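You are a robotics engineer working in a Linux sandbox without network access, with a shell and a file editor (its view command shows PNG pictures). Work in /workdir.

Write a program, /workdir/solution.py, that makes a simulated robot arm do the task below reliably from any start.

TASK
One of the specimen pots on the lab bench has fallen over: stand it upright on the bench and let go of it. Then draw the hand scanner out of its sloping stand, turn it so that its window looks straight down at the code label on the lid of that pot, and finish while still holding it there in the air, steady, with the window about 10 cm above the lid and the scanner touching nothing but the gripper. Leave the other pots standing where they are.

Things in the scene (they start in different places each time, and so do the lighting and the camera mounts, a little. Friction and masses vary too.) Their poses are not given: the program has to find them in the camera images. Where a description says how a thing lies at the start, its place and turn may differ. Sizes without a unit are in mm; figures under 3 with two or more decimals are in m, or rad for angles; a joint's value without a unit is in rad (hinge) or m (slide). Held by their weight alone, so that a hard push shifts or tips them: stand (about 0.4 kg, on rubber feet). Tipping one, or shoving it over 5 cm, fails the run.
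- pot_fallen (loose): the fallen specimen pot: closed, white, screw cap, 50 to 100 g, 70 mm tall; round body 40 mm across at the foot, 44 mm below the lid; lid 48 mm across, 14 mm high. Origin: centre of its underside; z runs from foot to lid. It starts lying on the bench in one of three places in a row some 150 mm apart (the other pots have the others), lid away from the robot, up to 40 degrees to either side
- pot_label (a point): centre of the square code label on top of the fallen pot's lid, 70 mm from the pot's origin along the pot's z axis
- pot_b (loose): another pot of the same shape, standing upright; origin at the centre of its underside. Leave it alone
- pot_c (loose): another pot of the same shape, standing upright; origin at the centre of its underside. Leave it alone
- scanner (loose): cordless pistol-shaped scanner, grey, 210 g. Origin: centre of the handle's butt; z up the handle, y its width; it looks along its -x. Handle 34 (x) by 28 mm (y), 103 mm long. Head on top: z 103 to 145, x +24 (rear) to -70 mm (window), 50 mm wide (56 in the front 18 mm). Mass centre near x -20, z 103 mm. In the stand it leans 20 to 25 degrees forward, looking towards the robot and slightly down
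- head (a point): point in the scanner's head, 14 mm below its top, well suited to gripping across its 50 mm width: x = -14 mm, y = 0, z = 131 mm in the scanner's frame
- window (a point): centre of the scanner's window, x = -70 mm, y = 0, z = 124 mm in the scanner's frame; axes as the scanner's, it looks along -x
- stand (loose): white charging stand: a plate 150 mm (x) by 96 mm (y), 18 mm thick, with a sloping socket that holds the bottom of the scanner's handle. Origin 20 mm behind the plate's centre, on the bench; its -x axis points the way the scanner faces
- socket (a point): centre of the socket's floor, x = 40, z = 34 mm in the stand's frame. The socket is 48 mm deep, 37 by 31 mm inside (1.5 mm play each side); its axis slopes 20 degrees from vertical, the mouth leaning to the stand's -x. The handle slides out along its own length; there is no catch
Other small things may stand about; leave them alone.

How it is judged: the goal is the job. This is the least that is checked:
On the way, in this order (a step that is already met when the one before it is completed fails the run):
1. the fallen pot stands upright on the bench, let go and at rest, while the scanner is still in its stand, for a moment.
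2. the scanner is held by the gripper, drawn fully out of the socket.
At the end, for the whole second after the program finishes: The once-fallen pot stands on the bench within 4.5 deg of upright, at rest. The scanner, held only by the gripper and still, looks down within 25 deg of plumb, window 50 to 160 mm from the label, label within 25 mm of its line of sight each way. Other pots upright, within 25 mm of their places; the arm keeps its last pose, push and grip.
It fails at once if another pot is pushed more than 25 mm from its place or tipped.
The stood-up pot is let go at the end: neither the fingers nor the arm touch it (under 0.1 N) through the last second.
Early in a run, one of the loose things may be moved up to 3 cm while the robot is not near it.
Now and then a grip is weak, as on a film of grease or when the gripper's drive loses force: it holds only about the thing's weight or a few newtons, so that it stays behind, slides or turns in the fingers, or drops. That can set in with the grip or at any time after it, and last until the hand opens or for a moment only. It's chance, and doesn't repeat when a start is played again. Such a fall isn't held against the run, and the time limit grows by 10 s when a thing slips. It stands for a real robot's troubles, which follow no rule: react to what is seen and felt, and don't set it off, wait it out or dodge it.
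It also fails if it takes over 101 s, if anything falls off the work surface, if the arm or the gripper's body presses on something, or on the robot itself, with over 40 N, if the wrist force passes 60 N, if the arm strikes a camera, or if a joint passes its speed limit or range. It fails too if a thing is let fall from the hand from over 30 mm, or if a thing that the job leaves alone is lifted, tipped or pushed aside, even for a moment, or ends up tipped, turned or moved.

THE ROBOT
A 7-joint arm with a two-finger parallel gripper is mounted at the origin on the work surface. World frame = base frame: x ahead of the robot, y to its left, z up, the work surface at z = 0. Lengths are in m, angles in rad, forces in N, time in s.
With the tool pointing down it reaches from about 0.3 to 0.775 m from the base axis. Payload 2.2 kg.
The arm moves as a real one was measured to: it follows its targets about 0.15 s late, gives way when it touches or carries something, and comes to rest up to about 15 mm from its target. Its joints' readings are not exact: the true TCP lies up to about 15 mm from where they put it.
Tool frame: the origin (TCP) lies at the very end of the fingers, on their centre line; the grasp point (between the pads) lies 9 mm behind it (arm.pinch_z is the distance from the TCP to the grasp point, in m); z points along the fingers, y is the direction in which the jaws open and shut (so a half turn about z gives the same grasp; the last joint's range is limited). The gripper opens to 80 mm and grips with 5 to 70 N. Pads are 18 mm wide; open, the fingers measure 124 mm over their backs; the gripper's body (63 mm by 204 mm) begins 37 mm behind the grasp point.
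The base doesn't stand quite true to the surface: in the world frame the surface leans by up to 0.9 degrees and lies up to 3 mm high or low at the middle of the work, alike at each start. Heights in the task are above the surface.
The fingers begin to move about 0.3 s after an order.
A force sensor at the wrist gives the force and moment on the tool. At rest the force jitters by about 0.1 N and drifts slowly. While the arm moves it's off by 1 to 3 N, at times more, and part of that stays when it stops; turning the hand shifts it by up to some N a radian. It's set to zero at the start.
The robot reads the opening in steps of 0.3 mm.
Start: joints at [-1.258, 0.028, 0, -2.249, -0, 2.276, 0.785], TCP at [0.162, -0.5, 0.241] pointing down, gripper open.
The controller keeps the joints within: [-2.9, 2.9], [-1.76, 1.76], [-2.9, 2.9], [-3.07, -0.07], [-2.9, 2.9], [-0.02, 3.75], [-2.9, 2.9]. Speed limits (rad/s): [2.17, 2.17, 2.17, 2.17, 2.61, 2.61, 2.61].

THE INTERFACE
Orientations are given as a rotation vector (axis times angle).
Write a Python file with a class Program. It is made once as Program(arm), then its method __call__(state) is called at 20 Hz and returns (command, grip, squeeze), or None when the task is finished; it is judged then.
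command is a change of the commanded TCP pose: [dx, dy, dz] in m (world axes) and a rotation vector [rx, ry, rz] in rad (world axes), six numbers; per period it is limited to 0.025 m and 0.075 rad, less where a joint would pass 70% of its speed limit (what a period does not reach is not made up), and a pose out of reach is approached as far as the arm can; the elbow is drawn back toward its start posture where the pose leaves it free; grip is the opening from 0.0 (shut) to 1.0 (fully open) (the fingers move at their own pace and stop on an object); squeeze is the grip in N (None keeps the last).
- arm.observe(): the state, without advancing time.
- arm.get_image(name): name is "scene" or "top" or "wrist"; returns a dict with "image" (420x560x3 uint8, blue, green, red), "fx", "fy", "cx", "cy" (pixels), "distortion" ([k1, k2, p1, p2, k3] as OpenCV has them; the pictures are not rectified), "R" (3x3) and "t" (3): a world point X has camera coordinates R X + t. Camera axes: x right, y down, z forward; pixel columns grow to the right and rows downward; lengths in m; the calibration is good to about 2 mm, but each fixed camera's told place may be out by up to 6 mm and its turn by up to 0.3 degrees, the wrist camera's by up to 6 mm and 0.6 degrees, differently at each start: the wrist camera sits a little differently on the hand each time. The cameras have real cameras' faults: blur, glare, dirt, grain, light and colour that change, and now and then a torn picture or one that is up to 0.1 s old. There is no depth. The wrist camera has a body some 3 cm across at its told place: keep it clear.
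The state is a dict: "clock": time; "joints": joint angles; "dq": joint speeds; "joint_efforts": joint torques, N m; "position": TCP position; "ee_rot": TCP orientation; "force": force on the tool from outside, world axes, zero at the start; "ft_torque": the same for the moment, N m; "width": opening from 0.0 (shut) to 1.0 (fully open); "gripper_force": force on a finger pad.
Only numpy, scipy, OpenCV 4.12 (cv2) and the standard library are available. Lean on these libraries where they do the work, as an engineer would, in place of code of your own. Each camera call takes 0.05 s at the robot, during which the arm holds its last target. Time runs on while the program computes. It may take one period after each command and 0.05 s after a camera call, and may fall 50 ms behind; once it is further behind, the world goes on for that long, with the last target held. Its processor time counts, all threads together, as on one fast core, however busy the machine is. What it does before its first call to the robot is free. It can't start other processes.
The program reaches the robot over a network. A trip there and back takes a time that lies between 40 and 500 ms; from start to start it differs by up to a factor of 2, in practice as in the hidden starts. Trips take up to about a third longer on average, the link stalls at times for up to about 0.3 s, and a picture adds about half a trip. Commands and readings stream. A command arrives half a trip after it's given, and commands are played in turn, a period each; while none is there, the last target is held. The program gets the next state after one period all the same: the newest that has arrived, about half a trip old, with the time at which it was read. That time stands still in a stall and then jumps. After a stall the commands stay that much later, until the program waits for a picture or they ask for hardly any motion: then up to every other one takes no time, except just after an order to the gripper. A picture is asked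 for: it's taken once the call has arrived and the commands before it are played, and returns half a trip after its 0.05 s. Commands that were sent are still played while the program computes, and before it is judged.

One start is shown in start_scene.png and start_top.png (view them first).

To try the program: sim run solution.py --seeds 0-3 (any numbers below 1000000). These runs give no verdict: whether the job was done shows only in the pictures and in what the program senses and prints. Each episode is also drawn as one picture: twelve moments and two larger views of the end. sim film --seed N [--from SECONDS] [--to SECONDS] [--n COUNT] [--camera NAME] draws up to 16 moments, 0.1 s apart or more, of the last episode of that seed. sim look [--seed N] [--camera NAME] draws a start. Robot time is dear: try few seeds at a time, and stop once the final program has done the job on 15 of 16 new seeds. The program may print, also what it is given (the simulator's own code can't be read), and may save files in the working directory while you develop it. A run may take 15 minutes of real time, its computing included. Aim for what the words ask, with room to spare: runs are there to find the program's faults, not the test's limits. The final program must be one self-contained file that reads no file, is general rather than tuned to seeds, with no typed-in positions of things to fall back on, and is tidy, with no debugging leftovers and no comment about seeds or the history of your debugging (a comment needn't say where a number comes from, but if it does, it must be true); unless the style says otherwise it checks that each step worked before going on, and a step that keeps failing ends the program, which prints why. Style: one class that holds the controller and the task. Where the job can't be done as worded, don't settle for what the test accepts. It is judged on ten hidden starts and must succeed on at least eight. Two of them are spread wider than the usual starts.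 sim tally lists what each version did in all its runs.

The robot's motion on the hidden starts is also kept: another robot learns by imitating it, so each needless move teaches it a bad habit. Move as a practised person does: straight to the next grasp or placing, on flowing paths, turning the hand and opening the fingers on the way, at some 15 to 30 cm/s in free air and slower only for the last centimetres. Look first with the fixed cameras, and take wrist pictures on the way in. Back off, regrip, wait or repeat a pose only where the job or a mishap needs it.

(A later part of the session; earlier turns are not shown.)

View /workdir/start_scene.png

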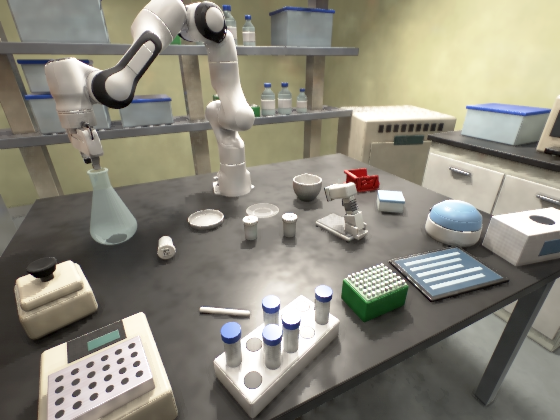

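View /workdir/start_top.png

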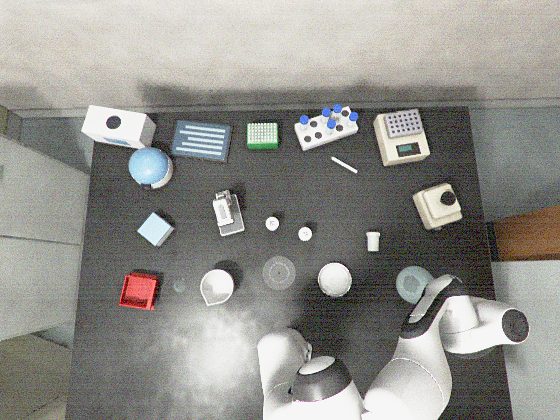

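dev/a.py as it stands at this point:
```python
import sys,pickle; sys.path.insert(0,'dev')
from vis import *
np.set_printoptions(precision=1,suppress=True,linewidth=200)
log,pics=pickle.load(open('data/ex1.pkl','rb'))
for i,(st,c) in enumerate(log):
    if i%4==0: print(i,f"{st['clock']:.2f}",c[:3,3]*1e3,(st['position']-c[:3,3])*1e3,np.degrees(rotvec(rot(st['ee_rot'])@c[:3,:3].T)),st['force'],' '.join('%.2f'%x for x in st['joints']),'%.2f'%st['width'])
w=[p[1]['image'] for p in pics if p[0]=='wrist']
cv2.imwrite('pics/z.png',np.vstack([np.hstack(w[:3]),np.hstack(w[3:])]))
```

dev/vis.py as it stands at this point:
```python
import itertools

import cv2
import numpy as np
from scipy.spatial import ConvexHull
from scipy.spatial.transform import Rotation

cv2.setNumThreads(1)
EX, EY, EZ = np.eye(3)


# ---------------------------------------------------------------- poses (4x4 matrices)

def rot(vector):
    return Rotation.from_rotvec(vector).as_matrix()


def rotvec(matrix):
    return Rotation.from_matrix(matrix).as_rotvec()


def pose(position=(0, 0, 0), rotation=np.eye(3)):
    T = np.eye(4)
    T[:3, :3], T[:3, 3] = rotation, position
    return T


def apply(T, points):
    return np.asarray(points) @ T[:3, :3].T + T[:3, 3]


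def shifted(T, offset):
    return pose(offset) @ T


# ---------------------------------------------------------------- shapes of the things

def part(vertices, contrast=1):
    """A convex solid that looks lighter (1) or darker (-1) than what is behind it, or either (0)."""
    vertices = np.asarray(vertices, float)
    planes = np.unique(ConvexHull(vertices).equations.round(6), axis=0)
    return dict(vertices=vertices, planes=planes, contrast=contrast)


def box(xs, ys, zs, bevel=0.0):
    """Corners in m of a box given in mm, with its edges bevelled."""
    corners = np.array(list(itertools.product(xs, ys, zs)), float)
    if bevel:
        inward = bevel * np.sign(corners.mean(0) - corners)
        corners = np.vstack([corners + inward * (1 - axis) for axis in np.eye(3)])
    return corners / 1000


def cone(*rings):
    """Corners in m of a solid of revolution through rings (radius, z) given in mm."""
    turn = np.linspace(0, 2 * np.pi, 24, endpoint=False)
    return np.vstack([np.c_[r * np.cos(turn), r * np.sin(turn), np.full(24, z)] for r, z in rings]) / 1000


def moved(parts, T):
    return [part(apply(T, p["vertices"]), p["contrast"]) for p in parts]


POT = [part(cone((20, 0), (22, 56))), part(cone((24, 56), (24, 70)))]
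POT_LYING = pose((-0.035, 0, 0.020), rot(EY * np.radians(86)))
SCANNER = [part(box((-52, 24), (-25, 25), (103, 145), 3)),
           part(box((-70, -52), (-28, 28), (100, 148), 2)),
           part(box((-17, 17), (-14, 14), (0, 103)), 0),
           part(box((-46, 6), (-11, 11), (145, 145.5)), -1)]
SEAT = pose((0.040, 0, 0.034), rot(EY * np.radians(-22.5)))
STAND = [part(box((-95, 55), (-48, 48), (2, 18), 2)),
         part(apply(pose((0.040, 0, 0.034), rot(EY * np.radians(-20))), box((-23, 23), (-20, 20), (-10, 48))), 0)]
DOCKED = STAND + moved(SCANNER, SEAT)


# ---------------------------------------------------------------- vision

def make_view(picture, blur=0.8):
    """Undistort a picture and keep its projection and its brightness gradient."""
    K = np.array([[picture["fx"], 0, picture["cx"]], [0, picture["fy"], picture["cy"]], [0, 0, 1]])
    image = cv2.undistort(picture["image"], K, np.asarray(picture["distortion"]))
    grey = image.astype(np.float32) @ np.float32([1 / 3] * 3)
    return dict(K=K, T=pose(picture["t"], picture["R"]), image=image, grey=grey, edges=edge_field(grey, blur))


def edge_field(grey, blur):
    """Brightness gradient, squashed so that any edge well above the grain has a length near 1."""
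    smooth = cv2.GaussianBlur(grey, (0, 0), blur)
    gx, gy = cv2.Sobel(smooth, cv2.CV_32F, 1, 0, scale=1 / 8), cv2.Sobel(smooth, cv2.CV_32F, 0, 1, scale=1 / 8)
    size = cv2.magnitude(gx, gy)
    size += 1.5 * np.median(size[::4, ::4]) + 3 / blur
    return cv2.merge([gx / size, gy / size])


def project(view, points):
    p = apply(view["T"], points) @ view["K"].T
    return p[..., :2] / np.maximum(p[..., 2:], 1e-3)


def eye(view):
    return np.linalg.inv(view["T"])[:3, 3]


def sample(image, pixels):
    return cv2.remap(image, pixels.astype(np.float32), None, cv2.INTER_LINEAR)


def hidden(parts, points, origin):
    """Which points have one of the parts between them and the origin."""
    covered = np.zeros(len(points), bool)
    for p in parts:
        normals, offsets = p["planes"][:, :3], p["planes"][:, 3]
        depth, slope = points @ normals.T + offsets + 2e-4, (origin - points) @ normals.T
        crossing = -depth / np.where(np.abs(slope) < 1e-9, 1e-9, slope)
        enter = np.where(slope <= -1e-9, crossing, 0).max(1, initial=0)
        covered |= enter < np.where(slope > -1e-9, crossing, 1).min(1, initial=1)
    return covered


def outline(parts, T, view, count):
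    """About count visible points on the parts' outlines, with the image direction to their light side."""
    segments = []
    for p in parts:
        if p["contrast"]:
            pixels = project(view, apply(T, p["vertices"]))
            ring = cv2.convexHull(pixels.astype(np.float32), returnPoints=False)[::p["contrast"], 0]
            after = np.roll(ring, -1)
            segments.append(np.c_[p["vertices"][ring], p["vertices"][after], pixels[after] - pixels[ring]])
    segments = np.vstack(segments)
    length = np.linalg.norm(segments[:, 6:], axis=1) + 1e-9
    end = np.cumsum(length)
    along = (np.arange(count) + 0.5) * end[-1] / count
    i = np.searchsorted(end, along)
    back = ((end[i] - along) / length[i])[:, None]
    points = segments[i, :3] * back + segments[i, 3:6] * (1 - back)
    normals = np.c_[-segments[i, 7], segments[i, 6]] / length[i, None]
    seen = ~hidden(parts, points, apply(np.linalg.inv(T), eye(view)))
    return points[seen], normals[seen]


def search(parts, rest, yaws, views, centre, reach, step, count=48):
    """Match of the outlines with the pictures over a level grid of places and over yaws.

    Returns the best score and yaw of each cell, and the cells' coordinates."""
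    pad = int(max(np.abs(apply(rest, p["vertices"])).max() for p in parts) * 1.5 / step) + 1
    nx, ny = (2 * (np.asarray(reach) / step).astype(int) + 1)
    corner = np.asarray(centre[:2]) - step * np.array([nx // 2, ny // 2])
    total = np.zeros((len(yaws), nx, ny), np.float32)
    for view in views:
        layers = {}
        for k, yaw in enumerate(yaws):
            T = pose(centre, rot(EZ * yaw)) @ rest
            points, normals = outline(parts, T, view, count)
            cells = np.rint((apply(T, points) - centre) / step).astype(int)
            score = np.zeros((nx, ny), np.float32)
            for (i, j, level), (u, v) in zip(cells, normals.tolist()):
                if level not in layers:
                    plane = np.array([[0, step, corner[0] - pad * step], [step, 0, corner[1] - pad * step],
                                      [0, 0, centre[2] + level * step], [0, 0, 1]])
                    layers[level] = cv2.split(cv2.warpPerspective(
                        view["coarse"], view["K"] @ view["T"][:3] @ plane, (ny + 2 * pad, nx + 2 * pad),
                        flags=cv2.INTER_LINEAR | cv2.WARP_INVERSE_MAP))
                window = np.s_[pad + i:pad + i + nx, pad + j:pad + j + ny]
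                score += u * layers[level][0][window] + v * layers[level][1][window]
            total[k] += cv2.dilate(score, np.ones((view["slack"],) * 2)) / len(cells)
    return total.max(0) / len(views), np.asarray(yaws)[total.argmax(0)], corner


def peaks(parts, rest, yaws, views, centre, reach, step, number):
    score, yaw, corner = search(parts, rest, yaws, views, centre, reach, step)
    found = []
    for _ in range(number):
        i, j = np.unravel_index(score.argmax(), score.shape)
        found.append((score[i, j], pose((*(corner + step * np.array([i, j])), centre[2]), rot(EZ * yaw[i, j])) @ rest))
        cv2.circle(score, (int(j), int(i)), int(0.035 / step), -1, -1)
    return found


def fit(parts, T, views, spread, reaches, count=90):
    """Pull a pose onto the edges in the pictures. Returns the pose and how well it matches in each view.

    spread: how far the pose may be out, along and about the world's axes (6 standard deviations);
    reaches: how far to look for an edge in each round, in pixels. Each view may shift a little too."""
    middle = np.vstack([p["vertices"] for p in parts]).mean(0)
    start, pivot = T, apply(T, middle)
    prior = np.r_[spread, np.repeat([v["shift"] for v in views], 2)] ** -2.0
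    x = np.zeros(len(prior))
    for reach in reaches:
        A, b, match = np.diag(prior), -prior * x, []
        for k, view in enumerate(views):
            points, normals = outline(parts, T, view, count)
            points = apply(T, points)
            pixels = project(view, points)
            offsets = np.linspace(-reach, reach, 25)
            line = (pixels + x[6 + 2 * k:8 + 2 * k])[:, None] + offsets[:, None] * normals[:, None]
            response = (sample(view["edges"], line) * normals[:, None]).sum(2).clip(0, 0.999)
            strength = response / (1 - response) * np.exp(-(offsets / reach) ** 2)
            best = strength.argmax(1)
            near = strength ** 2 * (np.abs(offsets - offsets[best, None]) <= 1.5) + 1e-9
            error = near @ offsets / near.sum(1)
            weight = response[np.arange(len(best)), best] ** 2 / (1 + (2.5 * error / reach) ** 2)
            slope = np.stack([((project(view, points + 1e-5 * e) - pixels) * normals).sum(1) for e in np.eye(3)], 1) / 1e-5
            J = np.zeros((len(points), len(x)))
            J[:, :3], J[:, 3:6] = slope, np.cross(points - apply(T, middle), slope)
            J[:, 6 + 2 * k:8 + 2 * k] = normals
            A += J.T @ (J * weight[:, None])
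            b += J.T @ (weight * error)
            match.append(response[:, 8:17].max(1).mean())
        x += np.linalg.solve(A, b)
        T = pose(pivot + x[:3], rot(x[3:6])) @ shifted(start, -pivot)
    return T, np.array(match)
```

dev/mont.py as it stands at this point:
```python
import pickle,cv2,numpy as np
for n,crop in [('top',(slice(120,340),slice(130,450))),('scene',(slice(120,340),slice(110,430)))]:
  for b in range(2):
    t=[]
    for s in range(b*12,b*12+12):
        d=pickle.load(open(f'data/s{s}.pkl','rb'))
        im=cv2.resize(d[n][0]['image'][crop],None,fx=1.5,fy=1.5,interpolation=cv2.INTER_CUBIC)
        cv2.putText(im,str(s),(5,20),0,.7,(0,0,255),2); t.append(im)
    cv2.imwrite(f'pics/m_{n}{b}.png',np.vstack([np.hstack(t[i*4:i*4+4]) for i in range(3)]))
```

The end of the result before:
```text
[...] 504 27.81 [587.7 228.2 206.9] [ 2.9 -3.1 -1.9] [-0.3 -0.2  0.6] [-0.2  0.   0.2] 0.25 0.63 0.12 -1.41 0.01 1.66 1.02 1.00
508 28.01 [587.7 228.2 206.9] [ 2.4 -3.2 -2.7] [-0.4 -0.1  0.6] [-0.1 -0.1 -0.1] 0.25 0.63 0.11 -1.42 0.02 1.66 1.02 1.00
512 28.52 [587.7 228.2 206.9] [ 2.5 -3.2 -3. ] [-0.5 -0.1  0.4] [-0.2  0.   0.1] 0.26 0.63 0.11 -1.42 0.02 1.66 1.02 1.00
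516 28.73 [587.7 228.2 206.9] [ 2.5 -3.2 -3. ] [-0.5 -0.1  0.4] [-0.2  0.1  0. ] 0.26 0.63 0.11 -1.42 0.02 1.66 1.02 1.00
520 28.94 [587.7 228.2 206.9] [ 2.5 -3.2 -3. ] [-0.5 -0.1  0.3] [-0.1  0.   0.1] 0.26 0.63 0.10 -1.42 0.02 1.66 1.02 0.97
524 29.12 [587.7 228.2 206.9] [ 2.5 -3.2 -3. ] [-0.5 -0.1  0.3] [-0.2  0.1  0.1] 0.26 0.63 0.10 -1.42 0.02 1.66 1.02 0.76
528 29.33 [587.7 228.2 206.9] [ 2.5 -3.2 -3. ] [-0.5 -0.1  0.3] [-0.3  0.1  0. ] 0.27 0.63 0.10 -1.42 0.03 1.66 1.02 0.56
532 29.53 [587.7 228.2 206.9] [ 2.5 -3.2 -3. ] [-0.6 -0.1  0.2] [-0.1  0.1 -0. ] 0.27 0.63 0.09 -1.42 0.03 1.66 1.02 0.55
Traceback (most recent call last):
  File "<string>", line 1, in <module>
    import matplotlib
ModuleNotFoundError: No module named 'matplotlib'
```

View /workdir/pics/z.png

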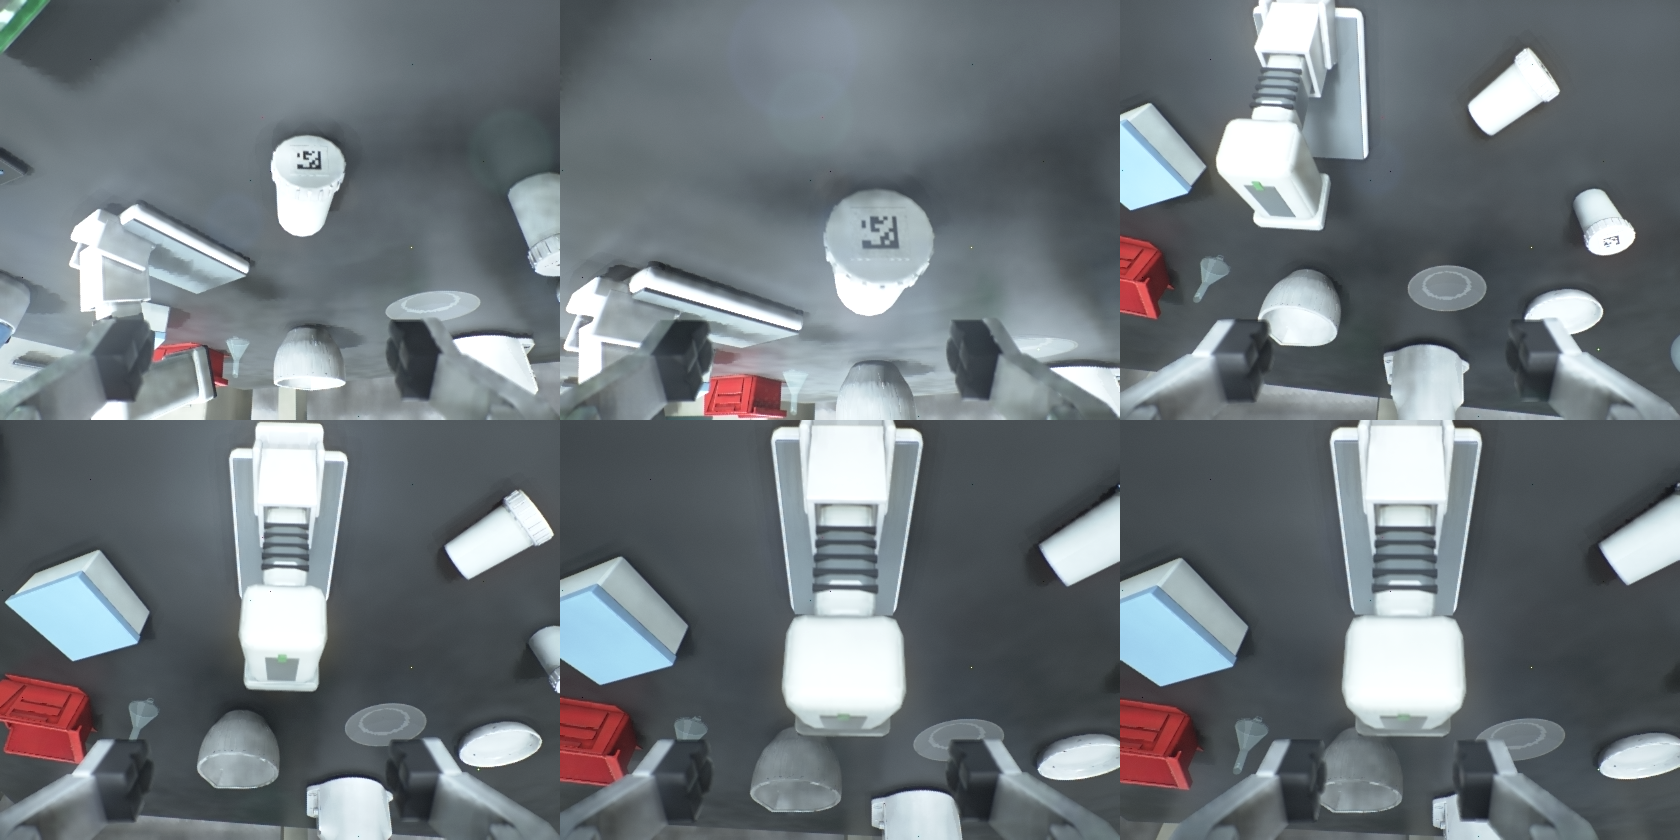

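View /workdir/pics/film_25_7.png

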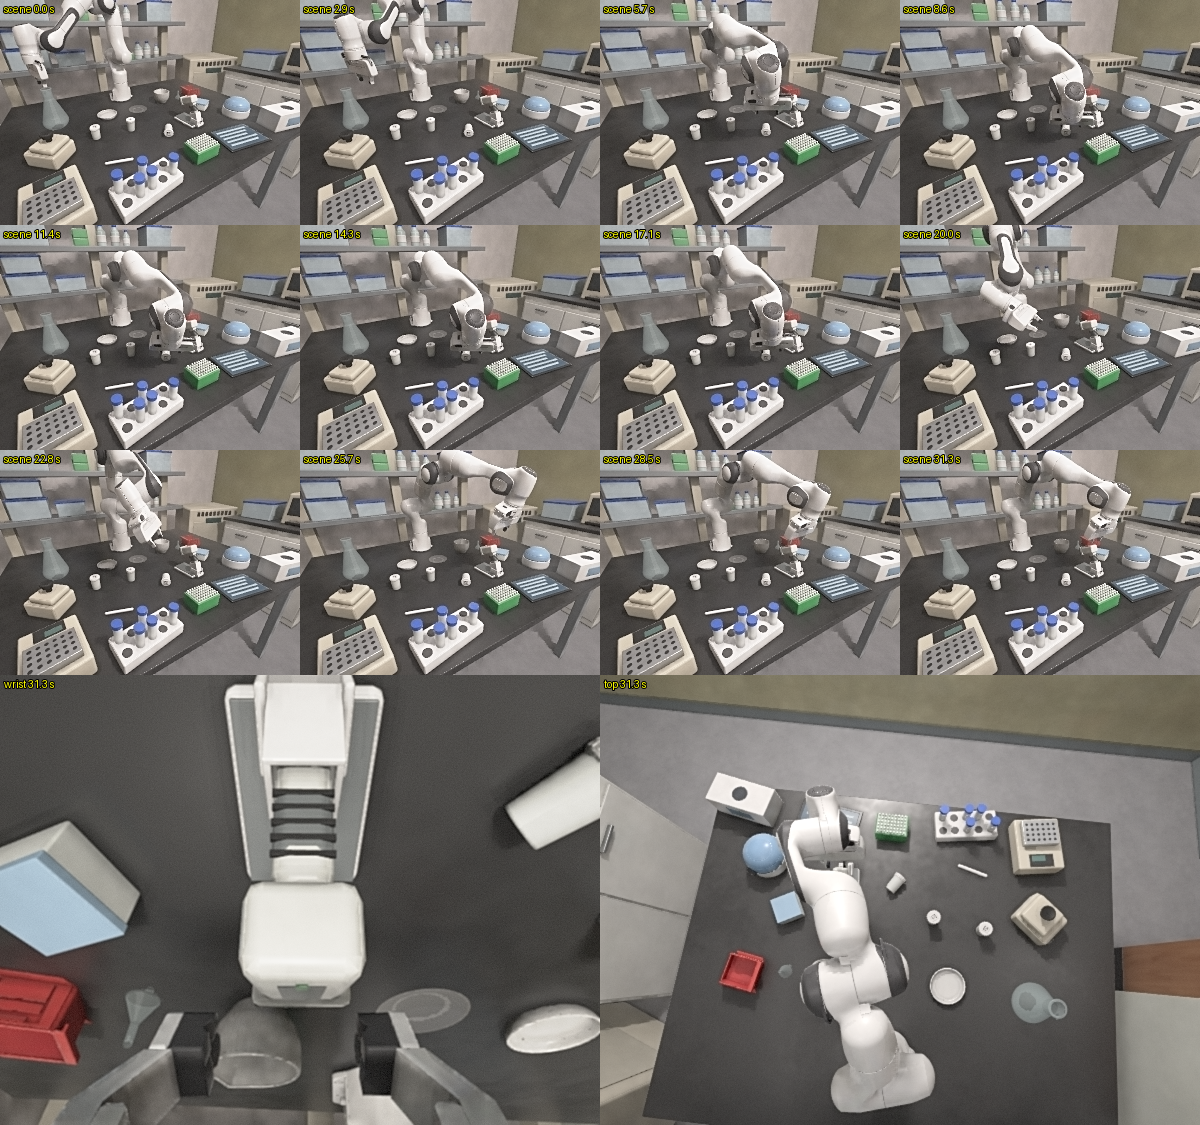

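```bash
cd /workdir; for s in $(seq 12 39); do f=$(sim look --seed $s --camera wrist | awk '{print $2}'); mv $f data/w$s.png; done; rm -f pics/look_*
cat >> dev/vis.py <<'E'


def lattice(*axes):
    return np.stack(np.meshgrid(*axes, indexing="ij"), -1).reshape(-1, len(axes))


def slide(parts, T, view, offsets, count=60):
    """Match of the outlines with one picture for each of the given shifts of the pose."""
    points, normals = outline(parts, T, view, count)
    pixels = project(view, apply(T, points) + offsets[:, None])
    return (sample(view["coarse"], pixels) * normals).sum(2).mean(1)


def finger_tips(opening,t=10.5,zz=(-17,-0.5),xx=8.75):
    """The dark pads and the light finger ends beside them, in the tool frame."""
    parts = []
    for side in (-1, 1):
        face, back, outer = side * (500 * opening + np.array([0.5, t, t+4.5]))
        parts += [part(box((-xx, xx), (face, back), zz), -1),
                  part(box((xx-.1, xx), (back, outer), zz))]
    return parts
E
cat > dev/t2.py <<'E'
import sys,pickle,time; sys.path.insert(0,'dev')
from vis import *
np.set_printoptions(precision=2,suppress=True,linewidth=150)
def draw(im,v,parts,T,col,sc,off=(0,0)):
    p,n=outline(parts,T,v,200)
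    for q in project(v,apply(T,p)): cv2.circle(im,tuple(np.rint((q-off+.5)*sc-.5).astype(int)),1,col,-1)
d=pickle.load(open('data/s0.pkl','rb')); st=d['st']; w=d['wrist'][0]
M=pose(w['t'],w['R'])@pose(st['position'],rot(st['ee_rot']))
g=np.arange(-.0075,.0076,.0015); L=lattice(g,g,g)
def cal(pic,op):
    v=make_view(pic,1.5); v.update(T=M,coarse=edge_field(v['grey'],2.5),shift=.01)
    P=finger_tips(op); sc=slide(P,np.eye(4),v,L,90); o=L[sc.argmax()]
    T,m=fit(P,pose(o),[v],[.003]*3+[1e-4]*3,(5,3,3),160)
    return v,P,T,m,sc.max(),o
R=[];tiles=[]
for s in range(40):
    t0=time.process_time()
    v,P,T,m,sc,o=cal(dict(w,image=cv2.imread(f'data/w{s}.png')),.08); R.append(T[:3,3]*1e3)
    print(s,o*1e3,R[-1],m,round(sc,2),round(time.process_time()-t0,3))
    im=cv2.resize(v['image'][280:,60:500],None,fx=2,fy=2); draw(im,v,P,T,(0,0,255),2,(60,280)); tiles.append(im)
print(np.mean(R,0),np.std(R,0))
log,pics=pickle.load(open('data/ex1.pkl','rb'))
for n,p,st,i in pics:
    if n=='wrist': v,P,T,m,sc,o=cal(p,st['width']*.08); print(st['width'],T[:3,3]*1e3,m)
cv2.imwrite('pics/z.png',np.vstack([np.hstack(tiles[i*2:i*2+2]) for i in range(4)]))
E
OMP_NUM_THREADS=1 python3 dev/t2.py
```

View /workdir/pics/z.png

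```text
0 [-4.5  3.  -1.5] [-4.87  2.67 -1.29] [0.65] 0.62 0.035
1 [-4.5 -4.5 -0. ] [-4.5  -3.94  0.14] [0.67] 0.65 0.027
2 [-6.   1.5  1.5] [-6.54  0.89  1.72] [0.56] 0.4 0.026
3 [-1.5  1.5 -1.5] [-1.32  0.97 -1.77] [0.64] 0.53 0.026
4 [-1.5 -0.   7.5] [-1.59  0.3   6.96] [0.57] 0.52 0.028
5 [1.5 1.5 4.5] [1.64 1.42 4.41] [0.6] 0.55 0.029
6 [-1.5  3.  -3. ] [-1.69  2.45 -3.01] [0.59] 0.53 0.029
7 [-1.5 -1.5 -0. ] [-2.04 -1.5  -0.03] [0.7] 0.63 0.027
8 [-4.5 -1.5 -0. ] [-3.77 -1.87 -0.3 ] [0.64] 0.61 0.027
9 [-1.5  3.  -1.5] [-1.83  2.67 -1.13] [0.63] 0.59 0.026
10 [-6. -3.  3.] [-6.2  -3.4   3.45] [0.74] 0.7 0.028
11 [-7.5  1.5  3. ] [-7.33  1.51  2.76] [0.67] 0.64 0.029
12 [-0.  -0.  -1.5] [ 0.14 -0.28 -2.1 ] [0.68] 0.58 0.03
13 [-1.5  3.  -1.5] [-2.03  2.93 -1.39] [0.64] 0.49 0.027
14 [-4.5  1.5 -0. ] [-4.73  1.48 -0.08] [0.65] 0.59 0.031
15 [-1.5 -6.  -1.5] [-0.95 -5.67 -1.94] [0.67] 0.63 0.028
16 [-4.5 -1.5 -3. ] [-4.77 -1.15 -2.89] [0.68] 0.62 0.03
17 [ 1.5 -1.5 -3. ] [ 1.68 -1.31 -2.84] [0.67] 0.65 0.029
18 [-4.5  1.5 -3. ] [-4.85  1.22 -2.92] [0.48] 0.42 0.029
19 [-4.5 -3.   1.5] [-4.01 -3.14  1.39] [0.68] 0.65 0.029
20 [-1.5 -0.  -1.5] [-1.72  0.42 -1.38] [0.66] 0.62 0.031
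21 [-0. -0. -0.] [-0.34  0.08  0.03] [0.66] 0.61 0.029
22 [-4.5  1.5  3. ] [-4.79  1.15  2.96] [0.65] 0.57 0.03
23 [-3.  -0.  -4.5] [-3.05  0.12 -4.13] [0.66] 0.59 0.03
24 [ 1.5 -4.5  4.5] [ 1.83 -4.46  4.24] [0.61] 0.49 0.028
25 [-4.5 -3.  -0. ] [-4.75 -3.35  0.17] [0.65] 0.56 0.032
26 [-6.  -1.5 -1.5] [-6.2  -1.14 -1.08] [0.61] 0.55 0.028
27 [-3.   3.   4.5] [-2.69  3.2   3.86] [0.63] 0.58 0.03
28 [-0. -3.  3.] [ 0.12 -2.96  3.3 ] [0.52] 0.41 0.028
29 [-4.5  1.5 -1.5] [-4.92  1.12 -1.63] [0.57] 0.49 0.028
30 [-6. -0.  3.] [-6.19  0.25  3.03] [0.64] 0.56 0.033
31 [-0.   4.5  1.5] [0.48 4.23 1.29] [0.64] 0.62 0.031
32 [-1.5 -0.  -1.5] [-1.25 -0.52 -1.53] [0.63] 0.5 0.031
33 [ 3. -0.  3.] [3.   0.24 2.63] [0.73] 0.72 0.028
34 [-6. -3. -0.] [-6.01 -2.82  0.19] [0.64] 0.5 0.029
35 [-6.   1.5  6. ] [-6.39  1.59  5.78] [0.6] 0.55 0.028
36 [-3.   1.5  4.5] [-2.81  2.02  4.35] [0.74] 0.73 0.03
37 [-4.5 -1.5  4.5] [-4.45 -1.65  4.55] [0.62] 0.5 0.028
38 [-6. -0. -0.] [-5.3   0.52 -0.28] [0.61] 0.48 0.033
39 [-0.   3.   1.5] [0.07 2.79 1.37] [0.66] 0.6 0.028
[-2.87 -0.07  0.67] [2.67 2.31 2.72]
1.0017391304347827 [-2.54 -1.55 -0.08] [0.64]
1.0017391304347827 [-2.47 -1.61 -0.27] [0.62]
1.0017391304347827 [-2.42 -1.59 -0.34] [0.66]
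1.0017391304347827 [-2.31 -1.6  -0.36] [0.72]
1.0017391304347827 [-2.31 -1.59 -0.49] [0.73]
0.5485714285714286 [-2.94 -1.65  0.  ] [0.73]
```

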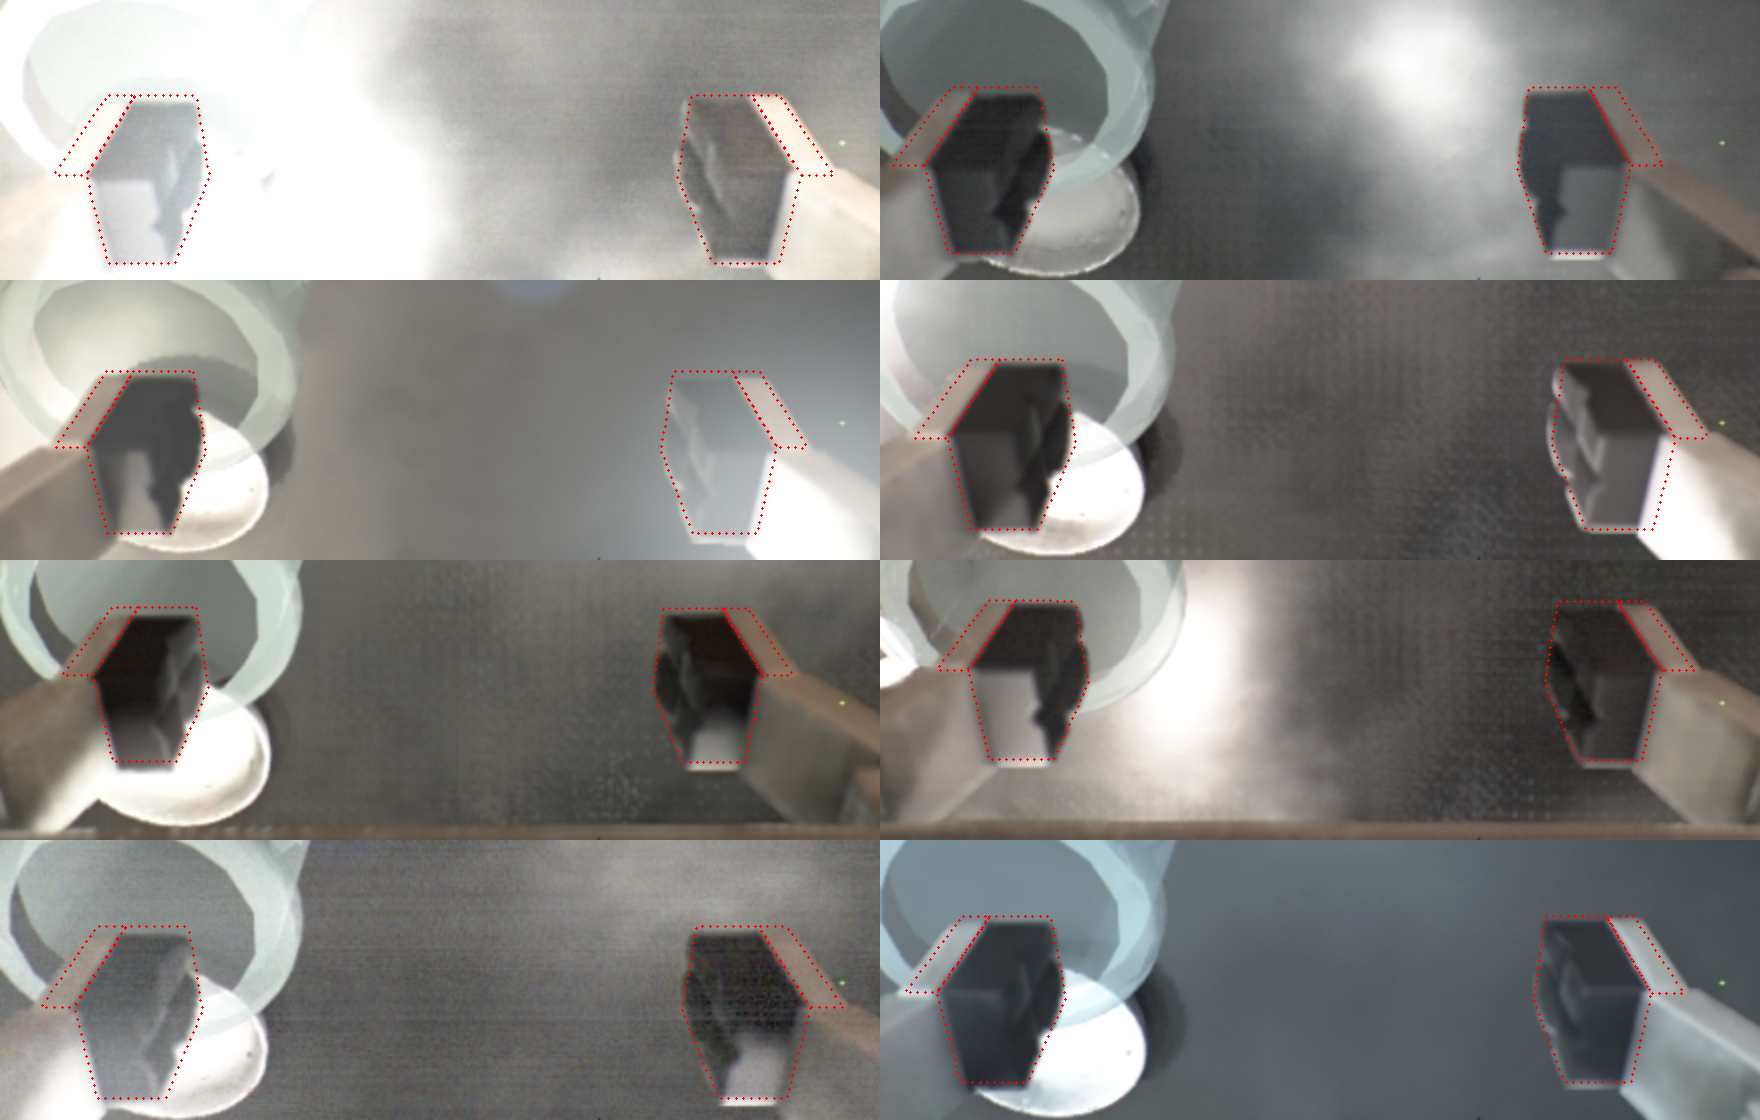

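```bash
cd /workdir; sed -i 's/t=10.5,zz/t=10.0,zz/' dev/vis.py; cat > dev/t3.py <<'E'
import sys,pickle,time; sys.path.insert(0,'dev')
from vis import *
np.set_printoptions(precision=1,suppress=True,linewidth=150)
def draw(im,v,parts,T,col,sc,off=(0,0)):
    p,n=outline(parts,T,v,300)
    for q in project(v,apply(T,p)): cv2.circle(im,tuple(np.rint((q-off+.5)*sc-.5).astype(int)),1,col,-1)
log,pics=pickle.load(open('data/ex1.pkl','rb'))
_,P0,S0,_=pics[2]
W=[p for p in pics if p[0]=='wrist']
d=pickle.load(open('data/s0.pkl','rb')); st=d['st']; w=d['wrist'][0]
M=pose(w['t'],w['R'])@pose(st['position'],rot(st['ee_rot']))
off=np.array([-1.6,-1.6,-1.2])*1e-3
def show(n,T): print(n,T[:3,3]*1e3,np.degrees(Rotation.from_matrix(T[:3,:3]).as_euler('ZYX')))
show('P0',P0); show('S0',S0); show('H0',S0@SEAT@pose((0,0,.125)))
tiles=[]
for k,(n,p,st,i) in enumerate(W[:5]):
    v=make_view(p,1.0); tool=np.linalg.inv(v['T'])@M; print('tool vs state',(tool[:3,3]-st['position'])*1e3)
    v.update(T=M@pose(off)@np.linalg.inv(tool),coarse=edge_field(v['grey'],3),shift=.5)
    g=np.arange(-.04,.041,.004); L=lattice(g,g,np.arange(-.016,.017,.004))
    im=cv2.resize(v['image'],None,fx=2,fy=2,interpolation=cv2.INTER_CUBIC)
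    if k<4:
        sc=slide(POT,P0,v,L); T,m=fit(POT,shifted(P0,L[sc.argmax()]),[v],[.01]*3+[.02,.02,.1],(8,5,3,2)); show(f'pot {sc.max():.2f} {m}',T); draw(im,v,POT,T,(0,0,255),2)
    if k>=2:
        sc=slide(DOCKED,S0,v,L); T,m=fit(DOCKED,shifted(S0,L[sc.argmax()]),[v],[.01]*3+[.02,.02,.1],(8,5,3,2),150); show(f'dock {sc.max():.2f} {m}',T);draw(im,v,STAND,T,(0,255,0),2)
        T,m=fit(SCANNER,T@SEAT,[v],[.004]*3+[.03,.03,.03],(5,3,2),150); show(f'head {m}',T@pose((0,0,.125)));draw(im,v,SCANNER,T,(0,0,255),2)
    tiles.append(im)
cv2.imwrite('pics/z.png',np.hstack([np.vstack([tiles[0][200:620,400:800],tiles[1][300:720,440:840]]),tiles[2][:,150:550],tiles[3][:,380:780],tiles[4][:,380:780]]))
# elbow
def frames(q):
    a=[0,0,0,.0825,-.0825,0,.088];dd=[.333,0,.316,0,.384,0,0];al=np.array([0,-1,1,1,-1,1,1])*np.pi/2
    T=np.eye(4);F=[]
    for i in range(7):
        c,s,ca,sa=np.cos(q[i]),np.sin(q[i]),np.cos(al[i]),np.sin(al[i])
        T=T@np.array([[c,-s,0,a[i]],[s*ca,c*ca,-sa,-sa*dd[i]],[s*sa,c*sa,ca,ca*dd[i]],[0,0,0,1]]);F.append(T)
    return np.array(F),T@pose((0,0,.2192),rot(-EZ*np.pi/4))
np.set_printoptions(precision=3)
q0=log[0][0]['joints']
for a,b in[(116,126),(165,295),(376,390),(500,532)]:
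    qa,qb=log[a][0]['joints'],log[b][0]['joints']; q=(qa+qb)/2; F,T=frames(q)
    J=np.c_[np.cross(F[:,:3,2],T[:3,3]-F[:,:3,3]),F[:,:3,2]].T; n=np.linalg.svd(J)[2][-1]
    print(n@(qb-qa)/(log[b][0]['clock']-log[a][0]['clock']),'n',n,'terms',n*(q0-q))
E
OMP_NUM_THREADS=1 python3 dev/t3.py
```

View /workdir/pics/z.png

```text
P0 [583.6  69.6  20.2] [-33.5  86.   -0. ]
S0 [584.1 227.8   0.2] [ 6.3 -0.   0. ]
H0 [576.3 227.  149.7] [  6.3 -22.5   0. ]
tool vs state [-0. -0.  0.]
pot 0.75 [0.8] [572.6  49.9  24.9] [-34.7  84.1  -0.5]
tool vs state [-0.  0.  0.]
pot 0.69 [0.7] [574.1  51.2  24.7] [-34.7  84.   -0.8]
tool vs state [-0.4  1.  -0.5]
pot 0.78 [0.8] [574.8  47.9  30.3] [-35.6  85.7  -0.5]
dock 0.64 [0.7] [590.1 214.1   1.3] [ 5.5 -2.1 -1. ]
head [0.6] [572.2 218.  146.2] [  6.4 -24.9  -2. ]
tool vs state [-0.  -0.1  0.1]
pot 0.80 [0.8] [573.6  48.3  30.1] [-34.5  85.4   0.6]
dock 0.69 [0.7] [589.6 214.6   4.9] [ 5.9  0.1 -1.1]
head [0.6] [581.2 216.6 152.4] [  6.2 -20.9  -1.3]
tool vs state [ 0.  -0.   0.1]
dock 0.65 [0.7] [583.5 215.4   2.4] [ 6.3 -2.  -1. ]
head [0.7] [570.1 216.8 151.4] [  7.  -24.7  -1.3]
-0.054560626993805796 n [-0.37   0.074  0.719 -0.008 -0.538  0.024  0.224] terms [ 0.389 -0.072 -0.174  0.011  0.043  0.02  -0.121]
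0.006432046941718994 n [ 0.429 -0.061 -0.68   0.013  0.532 -0.045 -0.255] terms [-0.473  0.059  0.12  -0.014 -0.074 -0.029  0.133]
0.09540127920695195 n [ 0.658 -0.1   -0.704  0.016  0.168 -0.172 -0.062] terms [-0.25   0.025  0.365 -0.001 -0.208  0.002 -0.137]
-0.021609400781758017 n [-0.538  0.035  0.716 -0.001 -0.38   0.005  0.229] terms [ 0.815 -0.021 -0.078  0.001  0.007  0.003 -0.054]
```

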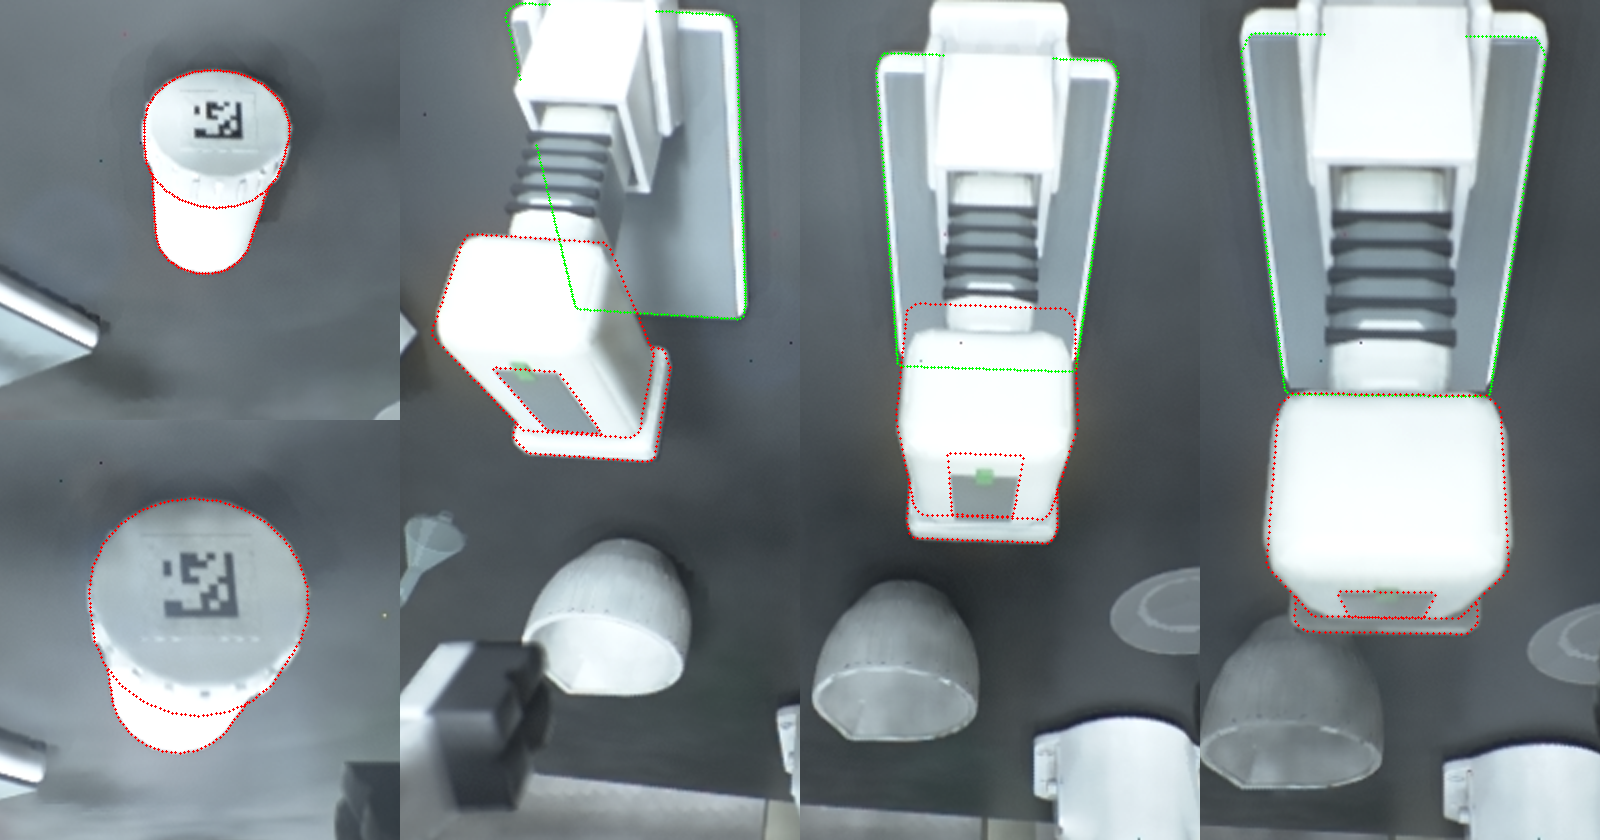

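```bash
cd /workdir; python3 - <<'E'
s=open('dev/vis.py').read()
a=s.index('def box('); b=s.index('def cone(')
s=s[:a]+'''def box(xs, ys, zs, radius=0.0):
    """Corners in m of a box given in mm, with its edges rounded."""
    corners = np.array(list(itertools.product(xs, ys, zs)), float)
    if radius:
        inward = radius * np.sign(corners.mean(0) - corners)
        corners = np.vstack([corners + inward * (1 - way / np.linalg.norm(way))
                             for way in np.vstack([np.eye(3), 1 - np.eye(3)])])
    return corners / 1000


'''+s[b:]
s=s.replace("part(box((-52, 24), (-25, 25), (103, 145), 3))","part(box((-60, 24), (-25, 25), (103, 145), 7))").replace("(100, 148), 2)","(100, 148), 4)").replace("(2, 18), 2)","(2, 18), 4)")
open('dev/vis.py','w').write(s)
E
cat > dev/t4.py <<'E'
exec(open('dev/t3.py').read().split('tiles=[]')[0])
rows=[]
for k in (2,3,4):
    n,p,st,i=W[k]
    v=make_view(p,1.0); tool=np.linalg.inv(v['T'])@M
    v.update(T=M@pose(off)@np.linalg.inv(tool),coarse=edge_field(v['grey'],3),shift=.01)
    T=pose((.571,.217,.149),rot(EZ*np.radians(6.5))@rot(-EY*np.radians(24)))@pose((0,0,-.125))
    T,m=fit(SCANNER,T,[v],[.004]*3+[.03,.03,.03],(6,5,3,2,2),250); show(f'head {m}',T@pose((0,0,.125)))
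    def rect(o,u,w,nu,nv,lab0):
        g=np.mgrid[:nv,:nu]/5000; P=np.array(o)+g[1][...,None]*u+g[0][...,None]*w
        im=sample(v['image'],project(v,apply(T,P)))
        for j in range(0,nv,50): cv2.line(im,(0,j),(20,j),(0,0,255)); cv2.putText(im,str(lab0+j//5),(22,j+5),0,.4,(0,0,255))
        for j in range(0,nu,50): cv2.line(im,(j,0),(j,nv),(0,200,255))
        return im
    rows+= [rect((.018,-.03,0.02),EY,EZ,301,700,20),rect((-.09,-.03,.145),EY,EX,301,700,-90)]
cv2.imwrite('pics/z.png',np.hstack(rows))
E
python3 dev/t4.py
```

View /workdir/pics/z.png

```text
P0 [583.6  69.6  20.2] [-33.5  86.   -0. ]
S0 [584.1 227.8   0.2] [ 6.3 -0.   0. ]
H0 [576.3 227.  149.7] [  6.3 -22.5   0. ]
head [0.8] [573.9 218.1 148.1] [  7.  -24.5  -1.8]
head [0.8] [574.8 216.1 153.8] [  6.4 -25.3  -1.1]
head [0.7] [575.4 217.6 154.8] [  6.7 -24.8  -1.1]
```

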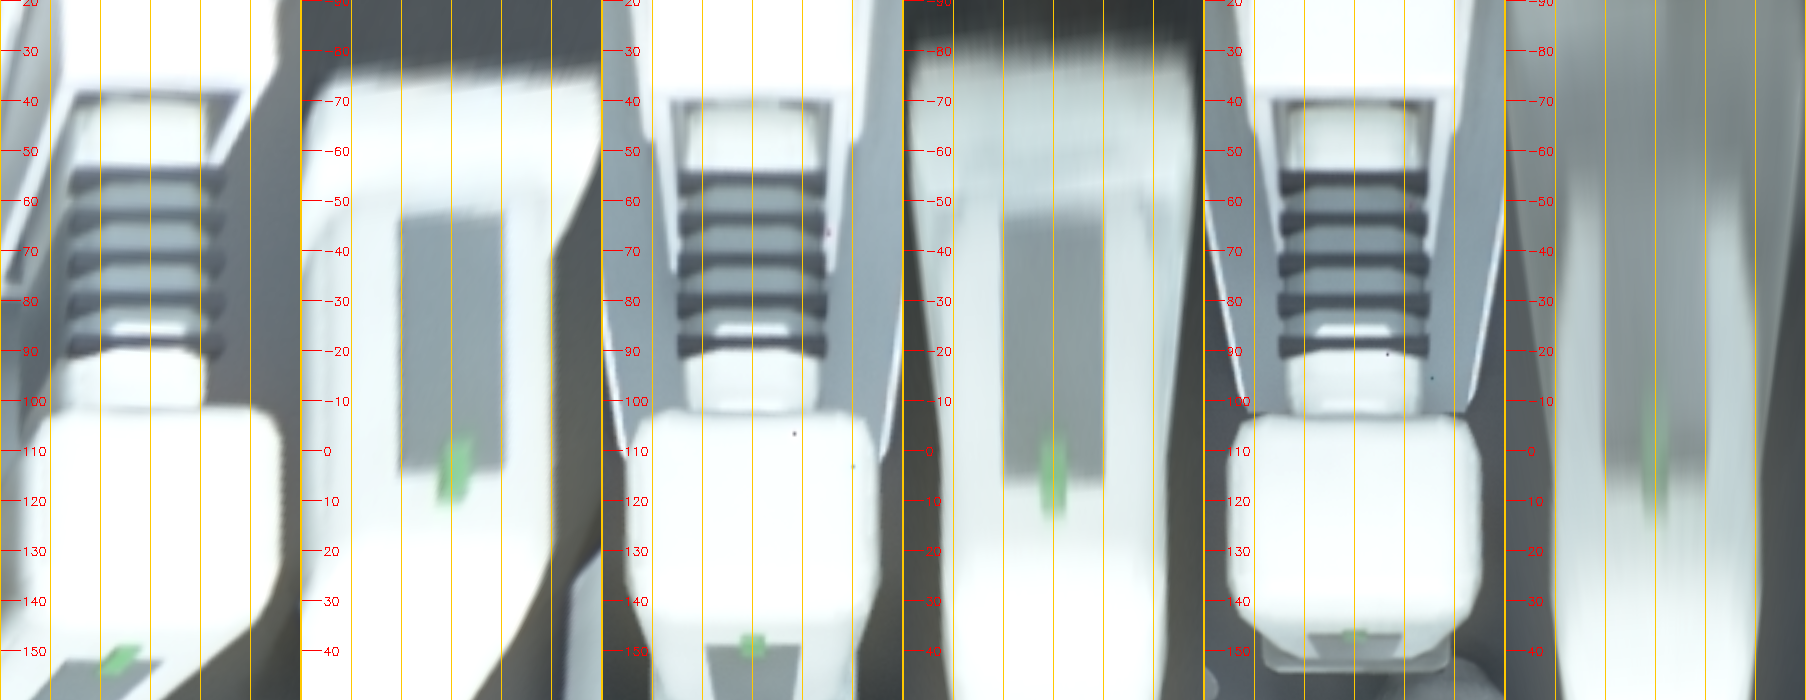

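```bash
cd /workdir; python3 - <<'E'
s=open('dev/vis.py').read()
a=s.index('POT = ['); b=s.index('# ---------------------------------------------------------------- vision')
s=s[:a]+'''POT = [part(cone((20, 0), (22, 56))), part(cone((24, 56), (24, 70)))]
POT_LYING = pose((-0.035, 0, 0.020), rot(EY * np.radians(86)))
SCANNER = [part(box((-60, 24), (-25, 25), (103, 145), 7)),        # head
           part(box((-70, -52), (-28, 28), (100, 148), 4)),       # rim of the window
           part(box((-47, 5), (-10, 10), (145, 145.4)), -1),      # inlay on top
           part(box((-17, 17), (-14, 14), (90, 107), 4)),         # handle: neck, grip and butt
           part(box((-17, 17), (-14, 14), (55, 90), 3), 0),
           part(box((-17, 17), (-14, 14), (0, 55), 4))]
RIBBED = SCANNER + [part(box((10, 18), (-15, 15), (z, z + 2.5)), -1) for z in range(55, 90, 8)]
SOCKET = pose((0.040, 0, 0.034), rot(EY * np.radians(-20)))
SEAT = SOCKET @ pose(rotation=rot(EY * np.radians(-4)))           # the scanner leans on in the socket's play
STAND = [part(box((-95, 55), (-48, 48), (2, 18), 4)),
         part(apply(SOCKET, box((-22, 22), (-19, 19), (-10, 48)))),
         part(box((15, 72), (-27, 27), (2, 45)), 0)]
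DOCKED = STAND + moved(SCANNER, SEAT)


'''+s[b:]
s=s.replace('''    seen = ~hidden(parts, points, apply(np.linalg.inv(T), eye(view)))
''','''    seen = ~hidden(parts, points, apply(np.linalg.inv(T), eye(view)))
''')
s+='''

CELL = 0.005
MAP_CORNER, MAP_SHAPE = np.array([0.1, -0.7]), (180, 280)


def things_mask(view):
    """Pixels that show something other than the bench: whatever a sharp, light or coloured rim encloses."""
    light = cv2.GaussianBlur(view["image"].max(2), (0, 0), 1.0).astype(np.float32)
    around = cv2.erode(light, np.ones((5, 5)))
    rim = (light - around > 14 + 0.12 * np.minimum(around, 255 - around)).astype(np.uint8)
    rim = cv2.morphologyEx(rim, cv2.MORPH_CLOSE, np.ones((5, 5)))
    _, labels, stats, _ = cv2.connectedComponentsWithStats(1 - rim, connectivity=4)
    return ((labels == 0) | (stats[labels, cv2.CC_STAT_AREA] < 3500)).astype(np.uint8)


def height_map(views):
    """Upper bound on the height of what stands on each cell, carved from the fixed cameras' masks."""
    masks = [things_mask(view) for view in views]
    heights, solid = np.zeros(MAP_SHAPE, np.float32), True
    for z in np.arange(0.01, 0.25, 0.01):
        plane = np.array([[0, CELL, MAP_CORNER[0]], [CELL, 0, MAP_CORNER[1]], [0, 0, z], [0, 0, 1]])
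        cuts = [cv2.warpPerspective(mask, view["K"] @ view["T"][:3] @ plane, MAP_SHAPE[::-1],
                                    flags=cv2.INTER_NEAREST | cv2.WARP_INVERSE_MAP, borderValue=1)
                for view, mask in zip(views, masks)]
        solid = solid & cv2.morphologyEx(cuts[0] & cuts[1], cv2.MORPH_OPEN, np.ones((2, 2)))
        heights[solid > 0] = z
    return heights
'''
open('dev/vis.py','w').write(s)
E
cat > dev/t5.py <<'E'
import sys,pickle,time; sys.path.insert(0,'dev')
from vis import *
t=[]
for s in (0,1,3,4,6,9,11,18,19):
    d=pickle.load(open(f'data/s{s}.pkl','rb')); V=[make_view(d[n][0]) for n in('top','scene')]
    t0=time.process_time(); H=height_map(V); print(time.process_time()-t0)
    h=cv2.applyColorMap((H[::-1,::-1]*1000).astype(np.uint8),cv2.COLORMAP_TURBO)
    m=np.vstack([cv2.resize(np.where(things_mask(v)[...,None]>0,v['image'],np.uint8([60,0,0]))[90:350,60:500],(220,135),interpolation=cv2.INTER_AREA) for v in V])
    t.append(np.hstack([cv2.resize(h,None,fx=1.5,fy=1.5,interpolation=0),m]))
cv2.imwrite('pics/z.png',np.vstack([np.hstack(t[i*3:i*3+3]) for i in range(3)]))
E
python3 dev/t5.py
```

View /workdir/pics/z.png

```text
0.04044210700000006
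0.02812572499999999
0.02827345299999995
0.028631209999999907
0.027957387000000056
0.029429661999999857
0.029204180000000024
0.033287121000000086
0.02817750600000002
```

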